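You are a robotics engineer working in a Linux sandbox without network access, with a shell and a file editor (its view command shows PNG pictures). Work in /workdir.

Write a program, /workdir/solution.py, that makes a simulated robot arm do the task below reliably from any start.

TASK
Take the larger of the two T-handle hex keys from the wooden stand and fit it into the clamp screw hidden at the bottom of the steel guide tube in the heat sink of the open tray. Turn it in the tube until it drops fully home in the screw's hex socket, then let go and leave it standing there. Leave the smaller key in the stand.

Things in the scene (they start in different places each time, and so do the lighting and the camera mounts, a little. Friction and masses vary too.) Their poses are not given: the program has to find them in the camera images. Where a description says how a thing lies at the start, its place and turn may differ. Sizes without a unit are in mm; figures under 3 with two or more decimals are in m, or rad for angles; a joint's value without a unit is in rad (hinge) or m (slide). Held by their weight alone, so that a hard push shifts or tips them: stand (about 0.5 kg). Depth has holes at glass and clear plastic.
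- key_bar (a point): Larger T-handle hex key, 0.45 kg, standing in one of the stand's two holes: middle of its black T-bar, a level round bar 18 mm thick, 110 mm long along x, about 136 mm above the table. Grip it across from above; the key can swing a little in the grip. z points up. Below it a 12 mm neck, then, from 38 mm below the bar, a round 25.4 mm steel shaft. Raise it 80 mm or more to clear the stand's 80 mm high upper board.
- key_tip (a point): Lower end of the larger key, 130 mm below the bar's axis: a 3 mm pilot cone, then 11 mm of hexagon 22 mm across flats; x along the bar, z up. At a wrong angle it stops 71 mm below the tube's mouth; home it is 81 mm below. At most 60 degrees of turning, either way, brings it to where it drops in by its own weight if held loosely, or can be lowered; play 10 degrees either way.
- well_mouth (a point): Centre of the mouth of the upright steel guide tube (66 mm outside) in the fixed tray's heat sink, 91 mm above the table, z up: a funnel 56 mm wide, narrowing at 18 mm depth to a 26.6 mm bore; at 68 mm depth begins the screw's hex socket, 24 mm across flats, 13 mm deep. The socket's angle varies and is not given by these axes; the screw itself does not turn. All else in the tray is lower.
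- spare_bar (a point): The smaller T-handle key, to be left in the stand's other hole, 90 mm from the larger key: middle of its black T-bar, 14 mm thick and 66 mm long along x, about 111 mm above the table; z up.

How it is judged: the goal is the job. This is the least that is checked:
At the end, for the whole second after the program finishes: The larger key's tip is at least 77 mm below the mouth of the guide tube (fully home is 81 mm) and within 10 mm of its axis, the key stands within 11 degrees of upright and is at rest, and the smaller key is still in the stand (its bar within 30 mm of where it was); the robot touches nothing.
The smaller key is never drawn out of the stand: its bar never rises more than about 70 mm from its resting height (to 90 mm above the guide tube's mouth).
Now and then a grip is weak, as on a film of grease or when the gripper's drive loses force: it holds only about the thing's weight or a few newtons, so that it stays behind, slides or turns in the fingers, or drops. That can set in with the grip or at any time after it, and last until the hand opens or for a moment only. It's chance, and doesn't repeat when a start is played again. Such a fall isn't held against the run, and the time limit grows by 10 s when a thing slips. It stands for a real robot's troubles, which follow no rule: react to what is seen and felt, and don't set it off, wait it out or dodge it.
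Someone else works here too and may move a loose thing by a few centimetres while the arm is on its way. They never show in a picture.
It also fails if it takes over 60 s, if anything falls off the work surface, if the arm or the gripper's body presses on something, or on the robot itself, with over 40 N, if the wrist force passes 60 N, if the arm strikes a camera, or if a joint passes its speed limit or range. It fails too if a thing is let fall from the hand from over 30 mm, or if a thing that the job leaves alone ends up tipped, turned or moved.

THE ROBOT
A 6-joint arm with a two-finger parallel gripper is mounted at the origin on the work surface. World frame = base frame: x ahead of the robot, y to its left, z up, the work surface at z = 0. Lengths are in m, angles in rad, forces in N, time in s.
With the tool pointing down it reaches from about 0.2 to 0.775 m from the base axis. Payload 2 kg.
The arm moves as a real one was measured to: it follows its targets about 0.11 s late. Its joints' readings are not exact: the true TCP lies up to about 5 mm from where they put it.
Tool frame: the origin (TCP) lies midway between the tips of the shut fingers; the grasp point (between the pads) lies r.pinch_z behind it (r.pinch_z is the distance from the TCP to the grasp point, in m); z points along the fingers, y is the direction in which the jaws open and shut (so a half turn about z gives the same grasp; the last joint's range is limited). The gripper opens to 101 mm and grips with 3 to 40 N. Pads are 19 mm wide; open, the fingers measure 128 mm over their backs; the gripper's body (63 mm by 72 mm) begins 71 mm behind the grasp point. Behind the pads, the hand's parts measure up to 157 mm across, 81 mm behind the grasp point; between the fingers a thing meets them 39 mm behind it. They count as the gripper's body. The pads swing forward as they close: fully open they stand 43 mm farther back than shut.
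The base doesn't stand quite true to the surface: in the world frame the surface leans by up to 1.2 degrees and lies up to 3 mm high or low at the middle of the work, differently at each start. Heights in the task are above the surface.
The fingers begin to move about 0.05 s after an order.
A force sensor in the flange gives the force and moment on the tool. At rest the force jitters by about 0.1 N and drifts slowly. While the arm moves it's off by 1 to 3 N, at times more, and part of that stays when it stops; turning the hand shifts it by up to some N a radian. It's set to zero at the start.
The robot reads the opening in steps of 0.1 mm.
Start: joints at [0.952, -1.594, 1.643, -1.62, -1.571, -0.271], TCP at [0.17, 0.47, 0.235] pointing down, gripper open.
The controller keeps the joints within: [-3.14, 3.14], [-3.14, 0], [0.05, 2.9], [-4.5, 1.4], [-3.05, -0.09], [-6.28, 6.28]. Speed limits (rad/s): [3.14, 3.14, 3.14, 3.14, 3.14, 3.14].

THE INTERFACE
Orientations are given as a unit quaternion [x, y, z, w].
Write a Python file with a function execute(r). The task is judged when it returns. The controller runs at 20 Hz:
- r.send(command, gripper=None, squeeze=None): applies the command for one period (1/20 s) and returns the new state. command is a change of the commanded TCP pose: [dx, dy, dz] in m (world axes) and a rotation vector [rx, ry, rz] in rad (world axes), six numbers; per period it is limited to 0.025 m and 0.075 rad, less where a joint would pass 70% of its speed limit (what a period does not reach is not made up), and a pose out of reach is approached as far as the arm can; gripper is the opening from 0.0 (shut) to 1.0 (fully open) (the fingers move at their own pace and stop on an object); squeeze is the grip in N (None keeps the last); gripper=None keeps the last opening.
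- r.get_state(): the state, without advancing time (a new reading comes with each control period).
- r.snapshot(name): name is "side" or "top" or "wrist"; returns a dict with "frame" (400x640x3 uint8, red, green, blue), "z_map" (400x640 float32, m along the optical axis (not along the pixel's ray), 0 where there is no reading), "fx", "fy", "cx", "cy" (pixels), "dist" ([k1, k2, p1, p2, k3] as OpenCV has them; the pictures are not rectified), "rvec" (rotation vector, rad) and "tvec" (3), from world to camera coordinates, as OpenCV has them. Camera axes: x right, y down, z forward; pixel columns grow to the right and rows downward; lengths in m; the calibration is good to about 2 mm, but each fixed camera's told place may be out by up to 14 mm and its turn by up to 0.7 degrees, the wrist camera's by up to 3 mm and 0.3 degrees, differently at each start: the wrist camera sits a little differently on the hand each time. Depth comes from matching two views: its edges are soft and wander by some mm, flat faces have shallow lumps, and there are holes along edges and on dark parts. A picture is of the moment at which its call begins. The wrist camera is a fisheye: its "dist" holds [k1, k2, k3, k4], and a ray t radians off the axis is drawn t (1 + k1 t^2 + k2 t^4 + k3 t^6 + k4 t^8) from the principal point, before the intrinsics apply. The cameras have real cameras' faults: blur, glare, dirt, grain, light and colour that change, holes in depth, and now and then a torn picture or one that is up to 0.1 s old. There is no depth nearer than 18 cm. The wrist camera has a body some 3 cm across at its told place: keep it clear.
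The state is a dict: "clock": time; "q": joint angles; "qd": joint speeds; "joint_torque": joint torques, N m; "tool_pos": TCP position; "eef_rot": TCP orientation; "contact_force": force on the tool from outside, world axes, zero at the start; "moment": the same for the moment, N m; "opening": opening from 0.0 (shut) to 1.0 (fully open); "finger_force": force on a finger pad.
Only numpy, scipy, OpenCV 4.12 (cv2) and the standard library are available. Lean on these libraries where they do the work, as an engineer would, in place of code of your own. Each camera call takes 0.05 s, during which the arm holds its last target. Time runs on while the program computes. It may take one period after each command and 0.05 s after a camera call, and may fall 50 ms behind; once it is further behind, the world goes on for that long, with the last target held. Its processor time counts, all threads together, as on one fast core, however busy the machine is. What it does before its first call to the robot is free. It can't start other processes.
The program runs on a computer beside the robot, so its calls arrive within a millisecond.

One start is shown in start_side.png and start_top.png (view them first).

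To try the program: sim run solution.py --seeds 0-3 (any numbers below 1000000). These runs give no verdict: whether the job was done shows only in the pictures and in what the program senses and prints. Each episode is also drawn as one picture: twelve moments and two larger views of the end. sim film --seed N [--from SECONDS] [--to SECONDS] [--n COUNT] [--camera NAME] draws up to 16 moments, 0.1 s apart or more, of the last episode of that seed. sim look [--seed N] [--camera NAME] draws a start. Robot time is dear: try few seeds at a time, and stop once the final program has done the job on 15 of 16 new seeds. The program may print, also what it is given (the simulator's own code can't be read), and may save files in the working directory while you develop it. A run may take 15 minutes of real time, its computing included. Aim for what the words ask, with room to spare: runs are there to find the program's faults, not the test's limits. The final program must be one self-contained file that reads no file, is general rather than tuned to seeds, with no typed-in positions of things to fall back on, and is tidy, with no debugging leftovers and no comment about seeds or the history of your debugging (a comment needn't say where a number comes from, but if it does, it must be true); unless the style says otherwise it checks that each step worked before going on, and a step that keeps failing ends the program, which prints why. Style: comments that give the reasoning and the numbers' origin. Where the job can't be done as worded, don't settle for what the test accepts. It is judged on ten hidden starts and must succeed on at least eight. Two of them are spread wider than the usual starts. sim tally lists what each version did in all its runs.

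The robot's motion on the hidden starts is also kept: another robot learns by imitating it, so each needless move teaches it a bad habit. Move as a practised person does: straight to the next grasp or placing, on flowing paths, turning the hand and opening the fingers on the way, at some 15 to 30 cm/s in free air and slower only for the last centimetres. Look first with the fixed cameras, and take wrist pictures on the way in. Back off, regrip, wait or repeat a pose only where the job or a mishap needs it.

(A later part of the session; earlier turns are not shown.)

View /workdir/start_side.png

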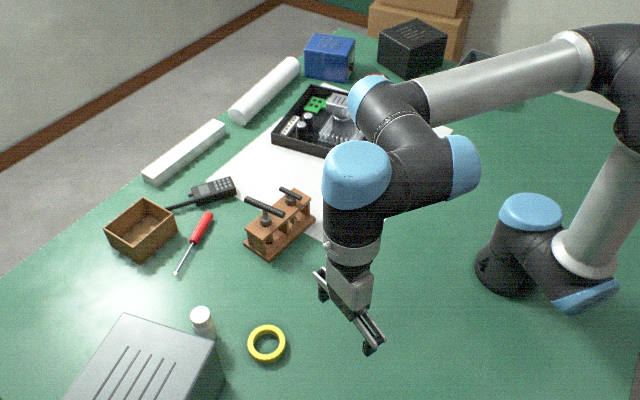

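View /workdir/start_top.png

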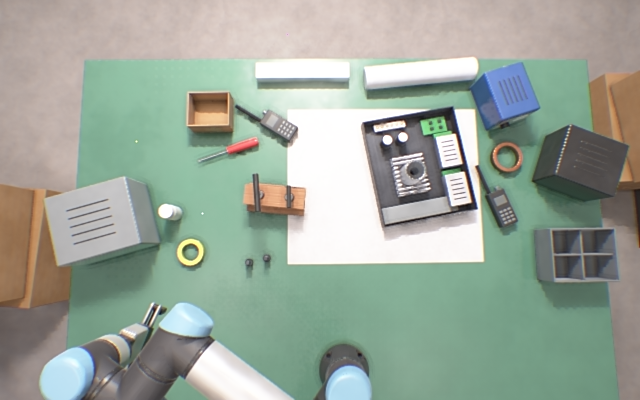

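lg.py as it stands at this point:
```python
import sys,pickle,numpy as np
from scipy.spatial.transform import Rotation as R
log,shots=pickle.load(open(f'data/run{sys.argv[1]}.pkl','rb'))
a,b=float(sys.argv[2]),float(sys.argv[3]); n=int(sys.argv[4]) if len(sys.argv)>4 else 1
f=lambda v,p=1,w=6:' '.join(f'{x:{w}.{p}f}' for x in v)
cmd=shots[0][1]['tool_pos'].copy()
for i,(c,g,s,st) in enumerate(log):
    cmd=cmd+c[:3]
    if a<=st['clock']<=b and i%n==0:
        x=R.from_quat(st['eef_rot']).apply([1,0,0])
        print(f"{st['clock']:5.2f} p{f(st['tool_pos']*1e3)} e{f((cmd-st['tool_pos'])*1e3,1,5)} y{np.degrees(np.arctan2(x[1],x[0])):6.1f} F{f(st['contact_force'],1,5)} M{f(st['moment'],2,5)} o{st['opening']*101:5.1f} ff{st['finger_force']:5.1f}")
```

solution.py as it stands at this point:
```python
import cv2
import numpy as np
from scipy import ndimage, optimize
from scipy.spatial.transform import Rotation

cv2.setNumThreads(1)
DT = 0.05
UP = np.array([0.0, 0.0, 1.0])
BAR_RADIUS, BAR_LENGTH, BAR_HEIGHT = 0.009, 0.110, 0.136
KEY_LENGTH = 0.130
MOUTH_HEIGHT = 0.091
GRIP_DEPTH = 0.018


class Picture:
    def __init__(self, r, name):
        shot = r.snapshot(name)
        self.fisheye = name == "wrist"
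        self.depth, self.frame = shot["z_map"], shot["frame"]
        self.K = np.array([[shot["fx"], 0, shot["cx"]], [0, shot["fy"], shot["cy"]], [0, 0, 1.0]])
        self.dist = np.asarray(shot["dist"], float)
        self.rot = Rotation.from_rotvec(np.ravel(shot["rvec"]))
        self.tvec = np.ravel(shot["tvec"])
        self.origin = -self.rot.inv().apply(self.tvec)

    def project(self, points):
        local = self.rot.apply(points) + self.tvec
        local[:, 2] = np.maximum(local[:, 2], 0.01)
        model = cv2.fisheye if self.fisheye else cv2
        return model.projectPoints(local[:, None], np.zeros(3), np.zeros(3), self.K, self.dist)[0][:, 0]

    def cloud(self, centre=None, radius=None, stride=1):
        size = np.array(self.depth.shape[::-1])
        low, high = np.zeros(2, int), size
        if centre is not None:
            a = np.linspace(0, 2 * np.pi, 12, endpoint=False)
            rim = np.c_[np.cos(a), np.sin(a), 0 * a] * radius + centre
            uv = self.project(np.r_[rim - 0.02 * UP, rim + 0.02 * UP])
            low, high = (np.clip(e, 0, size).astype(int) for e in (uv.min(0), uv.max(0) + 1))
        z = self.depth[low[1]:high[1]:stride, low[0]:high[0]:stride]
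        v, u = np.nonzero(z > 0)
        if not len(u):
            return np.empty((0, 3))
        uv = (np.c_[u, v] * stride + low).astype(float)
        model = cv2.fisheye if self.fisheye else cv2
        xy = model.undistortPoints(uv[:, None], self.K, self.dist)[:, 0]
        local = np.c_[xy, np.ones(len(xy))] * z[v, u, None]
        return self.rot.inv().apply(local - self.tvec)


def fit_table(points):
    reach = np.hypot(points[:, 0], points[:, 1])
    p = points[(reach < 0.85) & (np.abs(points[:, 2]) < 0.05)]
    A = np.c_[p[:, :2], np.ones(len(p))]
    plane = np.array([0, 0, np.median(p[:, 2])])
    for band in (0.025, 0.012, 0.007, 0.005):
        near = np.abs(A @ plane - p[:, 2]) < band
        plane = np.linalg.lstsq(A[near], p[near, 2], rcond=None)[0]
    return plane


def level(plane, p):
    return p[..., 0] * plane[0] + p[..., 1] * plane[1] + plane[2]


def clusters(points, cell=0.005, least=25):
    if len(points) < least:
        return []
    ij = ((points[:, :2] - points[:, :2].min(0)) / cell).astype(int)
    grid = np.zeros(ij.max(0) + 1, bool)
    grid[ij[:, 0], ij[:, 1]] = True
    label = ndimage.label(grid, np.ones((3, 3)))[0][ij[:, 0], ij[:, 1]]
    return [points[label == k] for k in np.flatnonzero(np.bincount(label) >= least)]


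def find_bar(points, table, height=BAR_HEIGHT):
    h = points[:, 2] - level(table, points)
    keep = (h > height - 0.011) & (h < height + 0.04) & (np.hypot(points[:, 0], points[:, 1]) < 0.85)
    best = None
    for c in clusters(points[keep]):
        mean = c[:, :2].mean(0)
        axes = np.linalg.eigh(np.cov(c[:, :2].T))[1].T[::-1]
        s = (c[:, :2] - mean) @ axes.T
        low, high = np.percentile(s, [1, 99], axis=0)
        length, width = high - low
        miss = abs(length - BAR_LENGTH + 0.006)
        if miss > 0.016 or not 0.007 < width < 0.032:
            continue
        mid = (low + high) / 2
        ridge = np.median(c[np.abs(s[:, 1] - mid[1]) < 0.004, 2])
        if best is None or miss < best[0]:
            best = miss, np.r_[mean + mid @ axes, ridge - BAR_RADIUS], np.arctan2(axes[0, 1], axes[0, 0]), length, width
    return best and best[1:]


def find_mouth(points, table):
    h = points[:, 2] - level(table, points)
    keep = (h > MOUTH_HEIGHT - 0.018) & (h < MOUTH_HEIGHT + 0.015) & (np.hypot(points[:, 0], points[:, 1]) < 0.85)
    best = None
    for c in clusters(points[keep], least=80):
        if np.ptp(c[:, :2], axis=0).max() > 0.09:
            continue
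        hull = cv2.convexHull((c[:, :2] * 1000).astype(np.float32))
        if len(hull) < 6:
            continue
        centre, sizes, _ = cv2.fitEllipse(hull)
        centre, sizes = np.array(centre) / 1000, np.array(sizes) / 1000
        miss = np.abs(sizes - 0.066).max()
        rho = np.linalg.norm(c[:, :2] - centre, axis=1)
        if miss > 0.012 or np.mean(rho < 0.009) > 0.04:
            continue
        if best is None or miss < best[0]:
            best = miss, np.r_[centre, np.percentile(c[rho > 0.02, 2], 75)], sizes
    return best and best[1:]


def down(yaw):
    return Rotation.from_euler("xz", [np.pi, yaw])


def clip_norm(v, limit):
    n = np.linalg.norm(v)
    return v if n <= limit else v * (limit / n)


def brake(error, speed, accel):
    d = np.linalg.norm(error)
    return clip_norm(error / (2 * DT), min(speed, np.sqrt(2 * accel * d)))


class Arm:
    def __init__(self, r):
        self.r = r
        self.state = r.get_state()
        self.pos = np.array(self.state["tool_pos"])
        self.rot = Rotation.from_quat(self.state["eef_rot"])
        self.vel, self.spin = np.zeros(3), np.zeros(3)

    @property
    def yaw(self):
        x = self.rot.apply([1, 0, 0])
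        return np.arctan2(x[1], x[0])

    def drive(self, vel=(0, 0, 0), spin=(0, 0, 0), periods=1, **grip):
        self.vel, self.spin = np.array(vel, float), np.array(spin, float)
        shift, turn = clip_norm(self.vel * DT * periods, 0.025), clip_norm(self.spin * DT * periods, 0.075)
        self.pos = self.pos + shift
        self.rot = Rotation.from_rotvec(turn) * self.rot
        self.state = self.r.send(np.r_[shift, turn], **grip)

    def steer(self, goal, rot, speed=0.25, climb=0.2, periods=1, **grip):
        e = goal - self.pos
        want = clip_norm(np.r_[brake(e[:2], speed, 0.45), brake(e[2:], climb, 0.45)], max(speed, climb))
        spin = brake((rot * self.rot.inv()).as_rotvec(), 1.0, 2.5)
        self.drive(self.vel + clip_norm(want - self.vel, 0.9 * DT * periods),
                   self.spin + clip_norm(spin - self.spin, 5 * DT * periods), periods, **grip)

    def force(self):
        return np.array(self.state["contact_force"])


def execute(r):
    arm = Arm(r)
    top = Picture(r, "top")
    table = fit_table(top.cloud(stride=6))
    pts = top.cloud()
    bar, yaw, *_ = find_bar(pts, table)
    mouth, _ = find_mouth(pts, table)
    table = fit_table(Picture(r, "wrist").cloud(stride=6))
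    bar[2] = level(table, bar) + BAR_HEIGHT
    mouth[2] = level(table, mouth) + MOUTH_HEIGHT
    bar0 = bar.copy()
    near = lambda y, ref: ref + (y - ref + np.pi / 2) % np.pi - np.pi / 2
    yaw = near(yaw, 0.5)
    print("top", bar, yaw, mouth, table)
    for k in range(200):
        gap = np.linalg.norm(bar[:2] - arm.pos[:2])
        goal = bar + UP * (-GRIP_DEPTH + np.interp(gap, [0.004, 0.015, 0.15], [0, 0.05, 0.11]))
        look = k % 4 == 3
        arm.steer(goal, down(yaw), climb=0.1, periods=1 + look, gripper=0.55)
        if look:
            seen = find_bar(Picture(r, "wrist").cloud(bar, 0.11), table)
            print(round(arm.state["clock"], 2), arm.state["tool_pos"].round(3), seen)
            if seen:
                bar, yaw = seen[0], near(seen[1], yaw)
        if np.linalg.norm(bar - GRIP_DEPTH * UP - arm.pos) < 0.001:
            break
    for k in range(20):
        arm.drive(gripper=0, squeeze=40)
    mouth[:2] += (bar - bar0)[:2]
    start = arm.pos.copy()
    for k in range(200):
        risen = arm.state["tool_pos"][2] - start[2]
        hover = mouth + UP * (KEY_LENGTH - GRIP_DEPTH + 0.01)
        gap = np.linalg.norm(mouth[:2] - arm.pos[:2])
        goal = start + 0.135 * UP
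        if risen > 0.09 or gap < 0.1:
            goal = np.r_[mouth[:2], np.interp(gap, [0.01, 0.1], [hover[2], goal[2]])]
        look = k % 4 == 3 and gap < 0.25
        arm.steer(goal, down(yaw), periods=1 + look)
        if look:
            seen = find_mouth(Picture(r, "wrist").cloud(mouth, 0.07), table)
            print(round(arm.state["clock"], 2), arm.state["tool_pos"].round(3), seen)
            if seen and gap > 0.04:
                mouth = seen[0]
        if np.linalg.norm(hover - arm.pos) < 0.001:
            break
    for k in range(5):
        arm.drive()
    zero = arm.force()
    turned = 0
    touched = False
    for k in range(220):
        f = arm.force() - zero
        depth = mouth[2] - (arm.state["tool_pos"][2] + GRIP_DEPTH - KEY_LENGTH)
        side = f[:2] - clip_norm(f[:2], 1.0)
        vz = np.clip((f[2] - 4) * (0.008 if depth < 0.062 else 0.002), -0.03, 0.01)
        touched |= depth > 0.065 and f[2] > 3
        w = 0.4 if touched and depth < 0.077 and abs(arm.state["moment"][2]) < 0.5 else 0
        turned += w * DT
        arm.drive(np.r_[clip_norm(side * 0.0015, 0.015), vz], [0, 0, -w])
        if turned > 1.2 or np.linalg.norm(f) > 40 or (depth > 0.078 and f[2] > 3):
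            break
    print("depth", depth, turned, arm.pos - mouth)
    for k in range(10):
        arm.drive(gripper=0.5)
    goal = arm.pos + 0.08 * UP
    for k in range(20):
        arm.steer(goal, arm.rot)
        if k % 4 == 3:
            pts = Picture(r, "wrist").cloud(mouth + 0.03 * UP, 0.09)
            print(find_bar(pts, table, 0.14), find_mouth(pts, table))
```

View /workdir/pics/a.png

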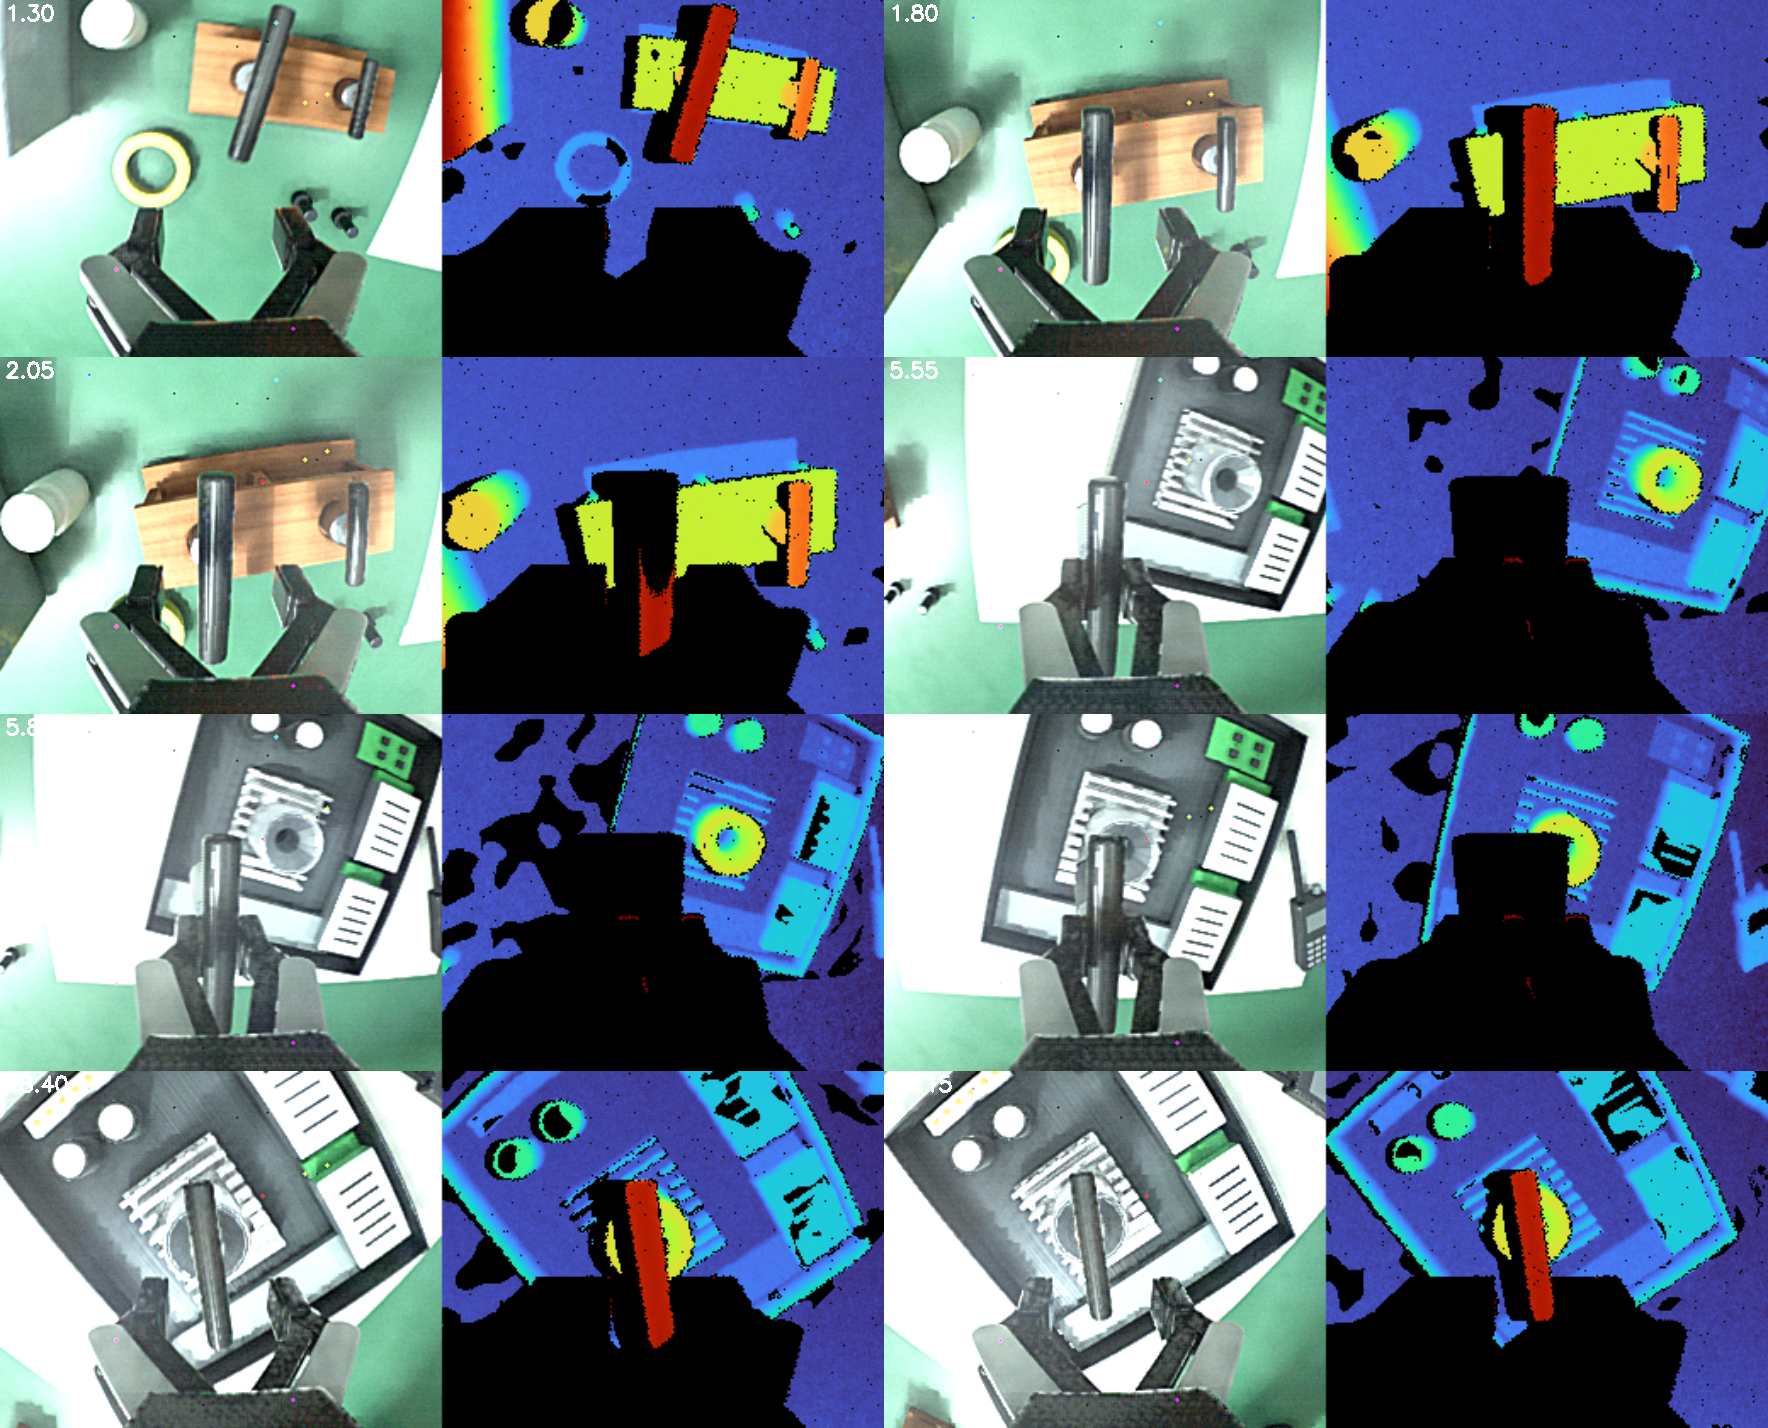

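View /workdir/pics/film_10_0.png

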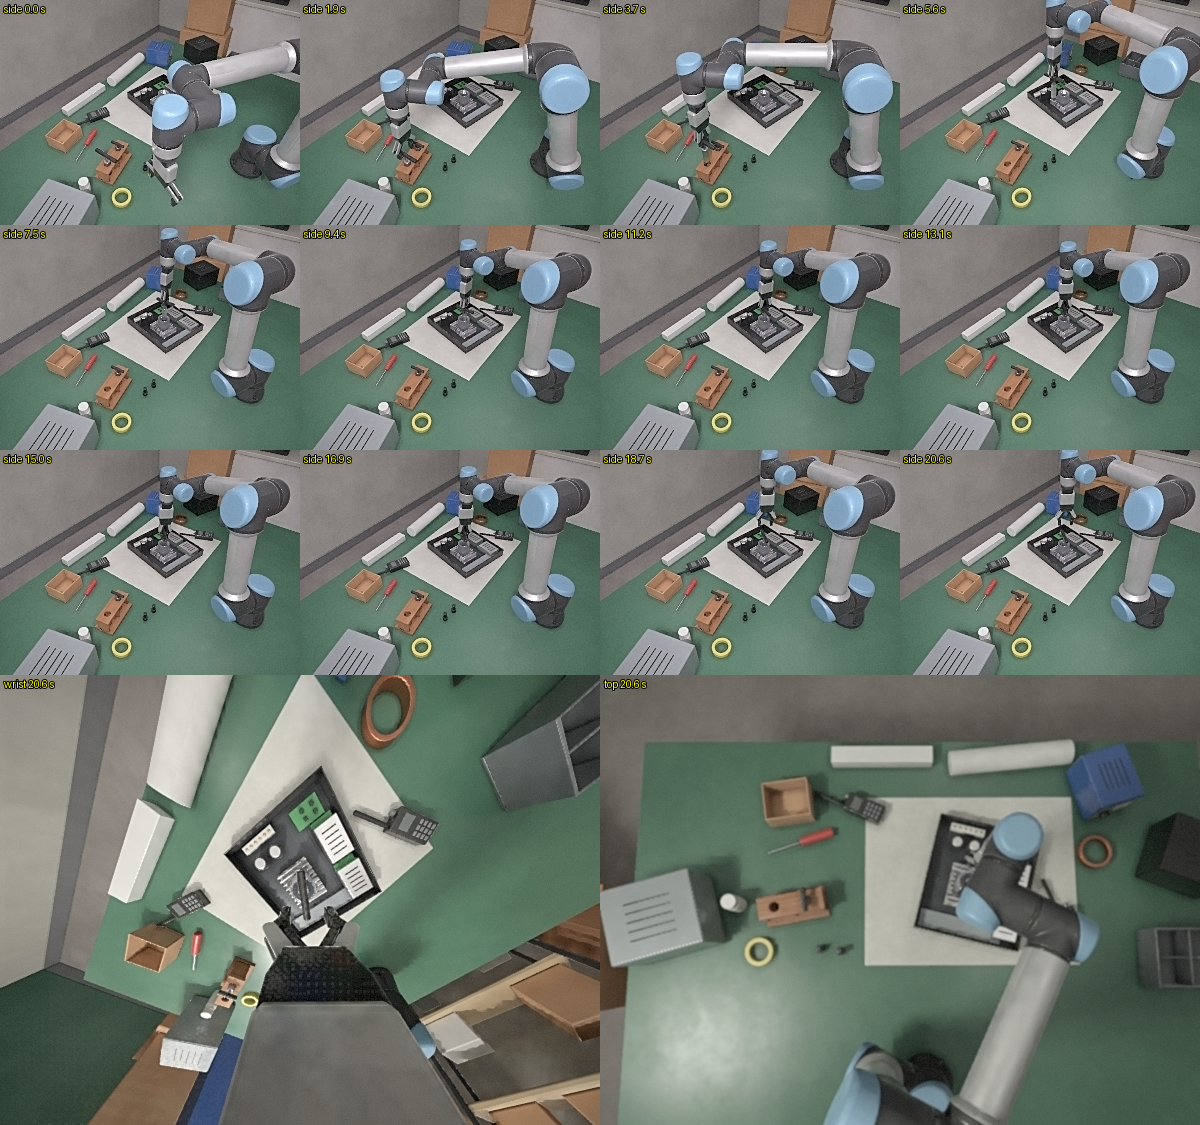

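```bash
cd /workdir; python3 lg.py 46134 2.4 2.6; cp solution.py v1.py; python3 - <<'E'
s=open('solution.py').read()
s=s[:s.index('def down(yaw)')]
s=s.replace(", length, width\n    return","\n    return").replace("75)], sizes\n    return best and best[1:]","75)]\n    return best and best[1]")
s+='''
KEY_WEIGHT = 4.4
OPEN = 0.55
STROKE = 0.101


class Mishap(Exception):
    pass


def down(yaw):
    return Rotation.from_euler("xz", [np.pi, yaw])


def nearest(angle, to, period=np.pi):
    return to + (angle - to + period / 2) % period - period / 2


def clip_norm(v, limit):
    n = np.linalg.norm(v)
    return v if n <= limit else v * (limit / n)


def brake(error, speed, accel):
    d = np.linalg.norm(error)
    return clip_norm(error / (1.5 * DT), min(speed, np.sqrt(2 * accel * d + (accel * DT) ** 2) - accel * DT))


def apart(a, b):
    return np.linalg.norm(a[..., :2] - b[..., :2], axis=-1)


class Arm:
    def __init__(self, r):
        self.r = r
        self.state = r.get_state()
        self.pos = np.array(self.state["tool_pos"])
        self.rot = Rotation.from_quat(self.state["eef_rot"])
        self.vel, self.spin = np.zeros(3), np.zeros(3)
        self.owed = 0.0

    @property
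    def yaw(self):
        x = self.rot.apply([1, 0, 0])
        return np.arctan2(x[1], x[0])

    @property
    def tcp(self):
        return np.array(self.state["tool_pos"])

    @property
    def gap(self):
        return self.state["opening"] * STROKE

    @property
    def load(self):
        m = self.state["moment"]
        return np.array([-m[1] / 0.33, m[0] / 0.33, self.state["contact_force"][2], m[2]])

    def drive(self, vel=(0, 0, 0), spin=(0, 0, 0), look=False, **grip):
        self.vel, self.spin = np.array(vel, float), np.array(spin, float)
        span = DT * (1 + self.owed + 0.5 * look)
        self.owed = 0.5 * look
        shift, turn = clip_norm(self.vel * span, 0.025), clip_norm(self.spin * span, 0.075)
        self.pos = self.pos + shift
        self.rot = Rotation.from_rotvec(turn) * self.rot
        self.state = self.r.send(np.r_[shift, turn], **grip)
        return Picture(self.r, "wrist") if look else None

    def steer(self, goal, rot, speed=0.27, climb=0.2, **options):
        e = goal - self.pos
        vel = clip_norm(np.r_[brake(e[:2], speed, 0.55), brake(e[2:], climb, 0.55)], max(speed, climb))
        spin = brake((rot * self.rot.inv()).as_rotvec(), 1.0, 3.0)
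        return self.drive(self.vel + clip_norm(vel - self.vel, 1.0 * DT),
                          self.spin + clip_norm(spin - self.spin, 5 * DT), **options)

    def off(self, rot):
        return (rot * self.rot.inv()).magnitude()


def ticks(seconds):
    return range(round(seconds / DT))


class Job:
    def __init__(self, r):
        self.r, self.arm = r, Arm(r)

    def survey(self):
        for _ in range(5):
            top = Picture(self.r, "top")
            table = fit_table(top.cloud(stride=6))
            points = top.cloud()
            points = points[points[:, 2] - level(table, points) > 0.06]
            bar, mouth = find_bar(points, table), find_mouth(points, table)
            if bar is not None and mouth is not None:
                break
        else:
            raise Mishap("the top camera does not show the key and the tube")
        self.table = fit_table(Picture(self.r, "wrist").cloud(stride=6))
        for p in (points, bar[0], mouth):
            p[..., 2] += level(self.table - table, p)
        self.scene, (self.bar, yaw), self.mouth = points, bar, mouth
        self.mouth[2] = level(self.table, mouth) + MOUTH_HEIGHT
        self.yaw = nearest(yaw, self.arm.yaw / 2)
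        self.top_bar = self.bar.copy()
        self.mouth_views = []

    def reach_bar(self):
        arm = self.arm
        last, sure, due = None, False, 3
        loads = []
        for k in ticks(8):
            gap = apart(self.bar, arm.pos) + 0.05 * arm.off(down(self.yaw))
            grip = self.bar - GRIP_DEPTH * UP
            rise = max(np.interp(gap, [0.005, 0.015, 0.15], [0, 0.05, 0.11]), 0 if sure else 0.045)
            above = arm.tcp[2] - grip[2]
            picture = arm.steer(grip + rise * UP, down(self.yaw), climb=0.1, look=k >= due and above > 0.034, gripper=OPEN)
            if picture:
                seen = find_bar(picture.cloud(self.bar, 0.13), self.table)
                due = k + 2
                sure = False
                if seen:
                    if last is not None and apart(seen[0], last) < 0.005:
                        self.bar, self.yaw = seen[0], nearest(seen[1], self.yaw)
                        sure = gap < 0.04
                        due = k + (5 if gap > 0.1 else 3)
                        if self.top_bar is not None and apart(self.bar, self.top_bar) < 0.03:
                            self.mouth[:2] += (self.bar - self.top_bar)[:2]
                            self.scene[:, :2] += (self.bar - self.top_bar)[:2]
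                        self.top_bar = None
                    last = seen[0]
                print("DBG bar", round(arm.state["clock"], 2), arm.tcp, seen)
            loads.append(arm.load[2])
            if above < 0.04 and loads[-1] - np.median(loads[-12:]) > 9:
                raise Mishap("the fingers met something on the way down")
            if np.linalg.norm(grip - arm.pos) < 0.003:
                return grip
        raise Mishap("no steady view of the bar")

    def close_on(self, goal, rot, width):
        arm = self.arm
        for _ in ticks(1.5):
            before = arm.gap
            if before > width + 0.008:
                self.empty = arm.load
            arm.steer(goal, rot, gripper=0.0, squeeze=40)
            if arm.gap < width + 0.006 and before - arm.gap < 0.0004:
                break
        if abs(arm.gap + 0.002 - width) > 0.004:
            raise Mishap(f"the fingers closed to {arm.gap * 1000:.0f} mm, not on the key")
        self.held_gap = arm.gap

    def check_grip(self):
        if self.arm.gap < self.held_gap - 0.004:
            raise Mishap("the key slipped out of the fingers")

    def carry(self):
        arm = self.arm
        start, rot = arm.pos.copy(), arm.rot
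        heading = np.arctan2(*(self.mouth - start)[1::-1])
        loads, due = [], 0
        for k in ticks(8):
            hover = self.mouth + UP * (KEY_LENGTH - GRIP_DEPTH + 0.015)
            gap = apart(self.mouth, arm.pos)
            goal = start + 0.13 * UP
            clear = arm.pos[2] > start[2] + 0.085 or apart(arm.pos, start) > 0.05
            if clear:
                goal = np.r_[self.mouth[:2], np.interp(gap, [0.002, 0.008, 0.12], [hover[2] - 0.015, hover[2], goal[2]])]
                rot = down(heading + np.clip(nearest(self.yaw - heading, 0, 2 * np.pi), -1.9, 1.9))
                loads.append(arm.load)
            picture = arm.steer(goal, rot, look=clear and k >= due and 0.035 < gap < 0.17)
            self.check_grip()
            if picture:
                due = k + 3
                self.sight_mouth(picture)
            if gap < 0.002 and arm.pos[2] < hover[2] + 0.003:
                return np.median(loads[-20:], axis=0)
        raise Mishap("the hand did not arrive over the tube")

    def sight_mouth(self, picture):
        seen = find_mouth(picture.cloud(self.mouth, 0.08), self.table)
        print("DBG mouth", round(self.arm.state["clock"], 2), self.arm.tcp, self.mouth, seen)
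        if seen is not None:
            if not self.mouth_views:
                self.mouth_views.append(np.r_[self.mouth[:2], seen[2]])
            self.mouth_views.append(seen)
            self.mouth = np.median(self.mouth_views[-3:], axis=0)

    def seat(self, hanging):
        arm = self.arm
        free, rest, turned, pressed = [], None, 0.0, 0
        for _ in ticks(10):
            depth = self.mouth[2] - (arm.tcp[2] + GRIP_DEPTH - KEY_LENGTH)
            aimed = depth + arm.tcp[2] - arm.pos[2]
            if depth < 0.005 and abs(arm.load[2] - hanging[2]) < 4:
                free.append(arm.load)
                hanging = np.median(free[-5:] + [hanging], axis=0)
            load = arm.load - hanging
            side, push, twist = load[:2], load[2], load[3]
            if np.linalg.norm(load[:3]) > 35:
                raise Mishap("the key jams")
            pressed = pressed + 1 if push > 4 else 0
            if pressed >= 2 and rest is None and depth > 0.065:
                rest = depth
                print("DBG rest", round(arm.state["clock"], 2), rest)
            dropped = 0 if rest is None else depth - rest
            if pressed >= 3 and (depth > 0.0775 or dropped > 0.008 or abs(twist) > 0.5):
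                print("DBG home", round(arm.state["clock"], 2), depth, turned, load, arm.pos - self.mouth)
                return
            if rest is None and pressed > 30:
                raise Mishap("the key does not go down the tube")
            if turned > 1.4:
                raise Mishap("the key did not drop")
            rate = 0.5 if rest is not None and depth < 0.0775 and dropped < 0.002 and abs(twist) < 0.4 else 0.0
            rate = np.clip(rate, arm.spin[2] - 0.25, arm.spin[2] + 0.25)
            turned += rate * DT
            sink = np.interp(aimed, [0.02, 0.03, 0.055, 0.068], [0.05, 0.08, 0.08, 0.012])
            vz = np.interp(push, [2, 4, 7, 20], [-sink, -0.003, 0, 0.012])
            arm.drive(np.r_[clip_norm((side - clip_norm(side, 0.7)) * 0.0015, 0.015), vz], rate * UP)
            self.check_grip()
        raise Mishap("the key did not get home in time")

    def let_go(self):
        arm = self.arm
        for _ in ticks(1):
            arm.drive(gripper=OPEN)
            if arm.gap > 0.03:
                break
        goal = arm.pos + 0.06 * UP
        for _ in ticks(2):
            arm.steer(goal, arm.rot)
            if goal[2] - arm.tcp[2] < 0.002:
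                break

    def confirm(self):
        for _ in range(4):
            points = Picture(self.r, "wrist").cloud(self.mouth + 0.03 * UP, 0.09)
            seen = find_bar(points, self.table, 0.14)
            if seen and apart(seen[0], self.mouth) < 0.015:
                depth = self.mouth[2] + KEY_LENGTH - seen[0][2]
                print("DBG confirm", depth)
                if depth > 0.076:
                    return depth
        raise Mishap("not seen home")


def execute(r):
    job = Job(r)
    try:
        job.survey()
        grip = job.reach_bar()
        job.close_on(grip, down(job.yaw), 0.018)
        job.seat(job.carry())
        job.let_go()
        print("done", job.confirm())
    except Mishap as why:
        print("stopped:", why, job.arm.state["clock"])
        for _ in ticks(1):
            job.arm.drive(job.arm.vel * 0.6)
        Picture(r, "top")
'''
open('solution.py','w').write(s)
E
cat solution.py wrap.py > dev.py; sim run dev.py --seeds 2-7
```

```text
 2.40 p 512.6  269.4  122.1 e  0.2   0.1  -5.9 y -12.8 F -7.4   1.0  -0.1 M 0.00  0.08 -0.04 o 55.6 ff  0.0
 2.45 p 512.6  269.4  119.0 e  0.2   0.1  -4.0 y -12.8 F -7.7   0.9  -0.1 M 0.02  0.03 -0.04 o 55.6 ff  0.0
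 2.50 p 512.7  269.4  116.8 e  0.1   0.1  -2.4 y -12.8 F -8.0   1.5  -0.5 M 0.02  0.05 -0.05 o 55.6 ff  0.0
 2.55 p 512.7  269.5  115.5 e  0.1   0.0  -1.0 y -12.8 F -8.0   1.4  -0.4 M 0.01  0.03 -0.05 o 55.6 ff  0.0
 2.60 p 512.7  269.5  114.8 e  0.1   0.0  -0.4 y -12.8 F -7.9   1.5  -0.7 M 0.02  0.03 -0.04 o 50.5 ff  0.0
seed 2: ran (10.3 s)
  peaks (forces smoothed over 0.04 s; joint_speed as a share of its limit): {'wrist_N': 7.36, 'joint_speed': 0.2}
  printed:
    DBG bar 0.3 [0.1782 0.4657 0.2329] (array([0.4532, 0.3032, 0.1362]), 3.123727641169066)
    DBG bar 0.45 [0.2009 0.453  0.2282] (array([0.4514, 0.3031, 0.1363]), 3.1263256232014807)
    DBG bar 0.75 [0.27   0.4128 0.2283] (array([0.4509, 0.3011, 0.1361]), 3.1149226355759465)
    DBG bar 1.05 [0.3391 0.3706 0.2281] (array([0.4511, 0.301 , 0.1358]), 3.109904816209404)
    DBG bar 1.35 [0.4045 0.3302 0.2084] (array([0.4511, 0.301 , 0.1357]), 3.1078940762011418)
    DBG bar 1.55 [0.4352 0.311  0.1887] (array([0.4516, 0.301 , 0.1356]), 3.1080937609748385)
    DBG bar 1.75 [0.4496 0.3022 0.1687] (array([0.4524, 0.301 , 0.1357]), 3.110597817710126)
    DBG bar 1.95 [0.4523 0.3011 0.1487] (array([0.4531, 0.3011, 0.1358]), 3.1033608116667355)
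    DBG mouth 4.55 [0.5635 0.0197 0.2475] [ 0.6301 -0.1506  0.0907] [ 0.6316 -0.1537  0.0846]
    DBG mouth 4.75 [ 0.5829 -0.0298  0.2475] [ 0.6308 -0.1522  0.0846] [ 0.6314 -0.1537  0.0846]
    DBG mouth 4.95 [ 0.6026 -0.0796  0.2421] [ 0.6314 -0.1537  0.0846] [ 0.6308 -0.1533  0.085 ]
    DBG rest 7.95 0.08057200972111407
    DBG home 8.0 0.08059575308808646 0.0 [ 0.3418  0.8265 11.7523  0.0034] [0.0013 0.0008 0.0306]
    DBG confirm 0.08091575304222842
    done 0.08091575304222842
    END 8.9 log 41604
seed 3: ran (10.8 s)
  peaks (forces smoothed over 0.04 s; joint_speed as a share of its limit): {'wrist_N': 6.71, 'joint_speed': 0.23}
  printed:
    DBG bar 0.3 [0.1768 0.4641 0.2322] (array([0.5463, 0.1286, 0.1306]), -2.802462003634658)
    DBG bar 0.45 [0.1955 0.4464 0.2258] (array([0.5416, 0.1298, 0.13  ]), -2.7941772504429543)
    DBG bar 0.75 [0.254  0.3922 0.2221] (array([0.5428, 0.1272, 0.1309]), -2.8174102034537287)
    DBG bar 1.05 [0.3138 0.3376 0.2229] (array([0.5436, 0.1253, 0.1319]), -2.796283196909815)
    DBG bar 1.35 [0.3733 0.2828 0.2239] (array([0.5431, 0.1238, 0.1319]), -2.7916164566852952)
    DBG bar 1.65 [0.4326 0.2277 0.2239] (array([0.5424, 0.1241, 0.1326]), -2.8021836823643977)
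    DBG bar 1.95 [0.4896 0.1742 0.2052] (array([0.5423, 0.1243, 0.133 ]), -2.799831520434134)
    DBG bar 2.15 [0.5208 0.1447 0.1857] (array([0.5507, 0.1278, 0.1332]), -2.8197119758782754)
    DBG bar 2.3 [0.5351 0.1311 0.1714] (array([0.5429, 0.1244, 0.1333]), -2.8003008180570035)
    DBG bar 2.45 [0.5414 0.1249 0.1613] (array([0.5429, 0.1244, 0.1336]), -2.7839821831416485)
    DBG bar 2.65 [0.5428 0.1244 0.1557] (array([0.5443, 0.1252, 0.1334]), -2.803002716241667)
    DBG mouth 4.8 [ 0.5602 -0.0278  0.2449] [ 0.5789 -0.2097  0.0907] [ 0.5771 -0.2179  0.0861]
    DBG mouth 5.0 [ 0.5655 -0.0807  0.245 ] [ 0.578  -0.2138  0.0861] [ 0.5782 -0.2168  0.0864]
    DBG mouth 5.2 [ 0.5707 -0.1341  0.2408] [ 0.5782 -0.2168  0.0861] [ 0.5773 -0.2156  0.0864]
    DBG rest 7.85 0.07567473010208256
    DBG home 8.5 0.07557568826180977 0.27499999999999997 [ 0.2432  1.4547  6.2897 -0.5188] [0.001  0.0036 0.0363]
    DBG confirm 0.08000815281668033
    done 0.08000815281668033
    END 9.4 log 93728
seed 4: ran (10.15 s)
  peaks (forces smoothed over 0.04 s; joint_speed as a share of its limit): {'wrist_N': 7.35, 'joint_speed': 0.23}
  printed:
    DBG bar 0.3 [0.1768 0.464  0.2323] (array([0.5231, 0.1375, 0.1316]), -3.137367539880768)
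    DBG bar 0.45 [0.1953 0.4461 0.2261] (array([0.5174, 0.1413, 0.1318]), 3.127258909681788)
    DBG bar 0.6 [0.2227 0.4195 0.2237] (array([0.5196, 0.1406, 0.1312]), 3.1361580330219634)
    DBG bar 0.9 [0.2823 0.363  0.2233] (array([0.5207, 0.1371, 0.1315]), 3.122283983541489)
    DBG bar 1.2 [0.3412 0.3075 0.2235] (array([0.5172, 0.1363, 0.1318]), 3.1241938870164936)
    DBG bar 1.5 [0.3995 0.2513 0.2239] (array([0.5167, 0.1357, 0.1321]), 3.128101707627388)
    DBG bar 1.8 [0.4559 0.1961 0.2108] (array([0.517 , 0.1357, 0.1323]), 3.1209519912329164)
    DBG bar 2.0 [0.489  0.1635 0.1917] (array([0.5197, 0.1355, 0.1324]), 3.1268984275359357)
    DBG bar 2.2 [0.5107 0.1431 0.1721] (array([0.5173, 0.1354, 0.1327]), 3.128408588925735)
    DBG bar 2.4 [0.518  0.1357 0.1522] (array([0.5201, 0.1353, 0.1328]), 3.123063278496342)
    DBG mouth 4.5 [ 0.5422 -0.0169  0.2444] [ 0.5673 -0.1912  0.0924] [ 0.5703 -0.1955  0.0871]
    DBG mouth 4.7 [ 0.55   -0.0696  0.2444] [ 0.5688 -0.1934  0.0871] [ 0.5701 -0.1955  0.0871]
    DBG mouth 4.9 [ 0.5583 -0.1222  0.2382] [ 0.5701 -0.1955  0.0871] [ 0.5685 -0.1943  0.0876]
    DBG rest 7.8 0.07968214510156513
    DBG home 7.85 0.07974773330656781 0.0 [ 0.986   1.338  11.3263  0.0051] [0.0031 0.0022 0.0315]
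    DBG confirm 0.07996372730910048
    done 0.07996372730910048
    END 8.75 log 695
seed 5: ran (10.55 s)
  peaks (forces smoothed over 0.04 s; joint_speed as a share of its limit): {'wrist_N': 7.94, 'joint_speed': 0.22}
  printed:
    DBG bar 0.3 [0.178  0.4658 0.2322] (array([0.5448, 0.2597, 0.1331]), 2.87636059260682)
    DBG bar 0.45 [0.2003 0.4532 0.2256] (array([0.5472, 0.2604, 0.1326]), 2.8691930876243292)
    DBG bar 0.75 [0.2699 0.4145 0.2246] (array([0.5476, 0.2557, 0.1327]), 2.8614503738462034)
    DBG bar 1.05 [0.3404 0.3746 0.2247] (array([0.5471, 0.2555, 0.1326]), 2.8606405041137286)
    DBG bar 1.35 [0.4106 0.3343 0.2246] (array([0.5466, 0.2542, 0.1326]), 2.8507808104335375)
    DBG bar 1.65 [0.479  0.2945 0.212 ] (array([0.5467, 0.2535, 0.1327]), 2.8526715185467184)
    DBG bar 1.85 [0.5175 0.2714 0.1927] (array([0.5468, 0.2526, 0.1329]), 2.856146400447765)
    DBG bar 2.05 [0.54   0.2572 0.1726] (array([0.5468, 0.2525, 0.1331]), 2.8616134733407717)
    DBG bar 2.25 [0.5467 0.2527 0.1526] (array([0.5495, 0.2516, 0.1331]), 2.854805226416503)
    DBG mouth 4.8 [ 0.5325 -0.0232  0.2448] [ 0.5213 -0.2012  0.0849] [ 0.525  -0.2094  0.0798]
    DBG mouth 5.0 [ 0.5295 -0.0764  0.2447] [ 0.5231 -0.2053  0.0798] [ 0.5253 -0.207   0.0798]
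    DBG mouth 5.2 [ 0.5274 -0.1296  0.2384] [ 0.525  -0.207   0.0798] [ 0.5244 -0.2066  0.0801]
    DBG rest 7.35 0.07112481722797238
    DBG home 8.25 0.0802536793032164 0.12499999999999999 [ 0.919   1.1232 12.0143  0.0382] [0.0033 0.0006 0.0311]
    DBG confirm 0.08035350220494239
    done 0.08035350220494239
    END 9.15 log 25749
seed 6: ran (10.05 s)
  peaks (forces smoothed over 0.04 s; joint_speed as a share of its limit): {'wrist_N': 6.14, 'joint_speed': 0.21}
  printed:
    DBG bar 0.3 [0.179  0.4676 0.233 ] (array([0.5062, 0.3797, 0.1367]), -2.7785587317004175)
    DBG bar 0.45 [0.2039 0.4602 0.2285] (array([0.507 , 0.3755, 0.1369]), -2.7906081740518585)
    DBG bar 0.75 [0.2808 0.4383 0.2289] (array([0.5057, 0.3751, 0.1372]), -2.79270603882094)
    DBG bar 1.05 [0.3588 0.4166 0.2292] (array([0.5064, 0.3751, 0.1373]), -2.792632505686769)
    DBG bar 1.35 [0.4343 0.3955 0.2114] (array([0.5066, 0.3746, 0.1378]), -2.790632130262351)
    DBG bar 1.55 [0.4763 0.3835 0.1919] (array([0.5077, 0.374 , 0.138 ]), -2.7986623608197476)
    DBG bar 1.75 [0.5006 0.3762 0.172 ] (array([0.5078, 0.3742, 0.1382]), -2.789826010937699)
    DBG bar 1.95 [0.5076 0.3742 0.152 ] (array([0.5097, 0.3748, 0.1382]), -2.79567515244767)
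    DBG mouth 4.4 [0.5914 0.126  0.2497] [ 0.6461 -0.0405  0.0925] [ 0.6447 -0.0436  0.0891]
    DBG mouth 4.6 [0.6079 0.0755 0.2497] [ 0.6454 -0.0421  0.0891] [ 0.6451 -0.0421  0.0893]
    DBG mouth 4.8 [0.6241 0.025  0.2423] [ 0.6451 -0.0421  0.0891] [ 0.6444 -0.041   0.0893]
    DBG rest 7.7 0.08013184715135821
    DBG home 7.75 0.08018747794445955 0.0 [ 0.4138  1.4132 11.0293  0.037 ] [0.0028 0.0028 0.0313]
    DBG confirm 0.08042017686768399
    done 0.08042017686768399
    END 8.65 log 72666
seed 7: ran (9.6 s)
  peaks (forces smoothed over 0.04 s; joint_speed as a share of its limit): {'wrist_N': 7.68, 'joint_speed': 0.27}
  printed:
    DBG bar 0.3 [0.1761 0.4631 0.2332] (array([0.4162, 0.1737, 0.1372]), 2.6729882406029355)
    DBG bar 0.45 [0.1928 0.4427 0.2296] (array([0.42  , 0.17  , 0.1365]), 2.658611182319663)
    DBG bar 0.6 [0.2171 0.413  0.2292] (array([0.4169, 0.1724, 0.1365]), 2.6738066021878475)
    DBG bar 0.9 [0.2694 0.3497 0.2286] (array([0.4176, 0.1709, 0.1362]), 2.657330425218153)
    DBG bar 1.2 [0.3212 0.2875 0.2282] (array([0.4169, 0.1703, 0.1359]), 2.6559359653785446)
    DBG bar 1.5 [0.3719 0.2262 0.2201] (array([0.4167, 0.1692, 0.1358]), 2.655171872218697)
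    DBG bar 1.7 [0.3986 0.1928 0.2009] (array([0.417 , 0.1692, 0.136 ]), 2.6528969518921937)
    DBG bar 1.9 [0.4133 0.1739 0.1809] (array([0.4173, 0.1688, 0.1361]), 2.6675051356537263)
    DBG bar 2.1 [0.4172 0.169  0.1609] (array([0.418 , 0.1684, 0.1361]), 2.6585167079671512)
    DBG mouth 4.0 [0.4797 0.1081 0.2485] [ 0.6094 -0.0192  0.0937] [ 0.6071 -0.0201  0.0882]
    DBG mouth 4.2 [0.5175 0.0709 0.2478] [ 0.6082 -0.0197  0.0882] [ 0.606  -0.0201  0.0883]
    DBG mouth 4.4 [0.5552 0.0331 0.2415] [ 0.6071 -0.0201  0.0882] [ 0.6045 -0.02    0.0888]
    DBG rest 7.25 0.0796205032916306
    DBG home 7.3 0.07964035244491975 0.0 [-0.0765 -1.043  13.3515  0.0005] [ 0.0003 -0.0009  0.0317]
    DBG confirm 0.07990072626637962
    done 0.07990072626637962
    END 8.2 log 77716
seed 2 drawn, picture: /workdir/pics/film_16_2.png
seed 3 drawn, picture: /workdir/pics/film_16_3.png
seed 4 drawn, picture: /workdir/pics/film_16_4.png
seed 5 drawn, picture: /workdir/pics/film_16_5.png
seed 6 drawn, picture: /workdir/pics/film_16_6.png
seed 7 drawn, picture: /workdir/pics/film_16_7.png
6 run
```

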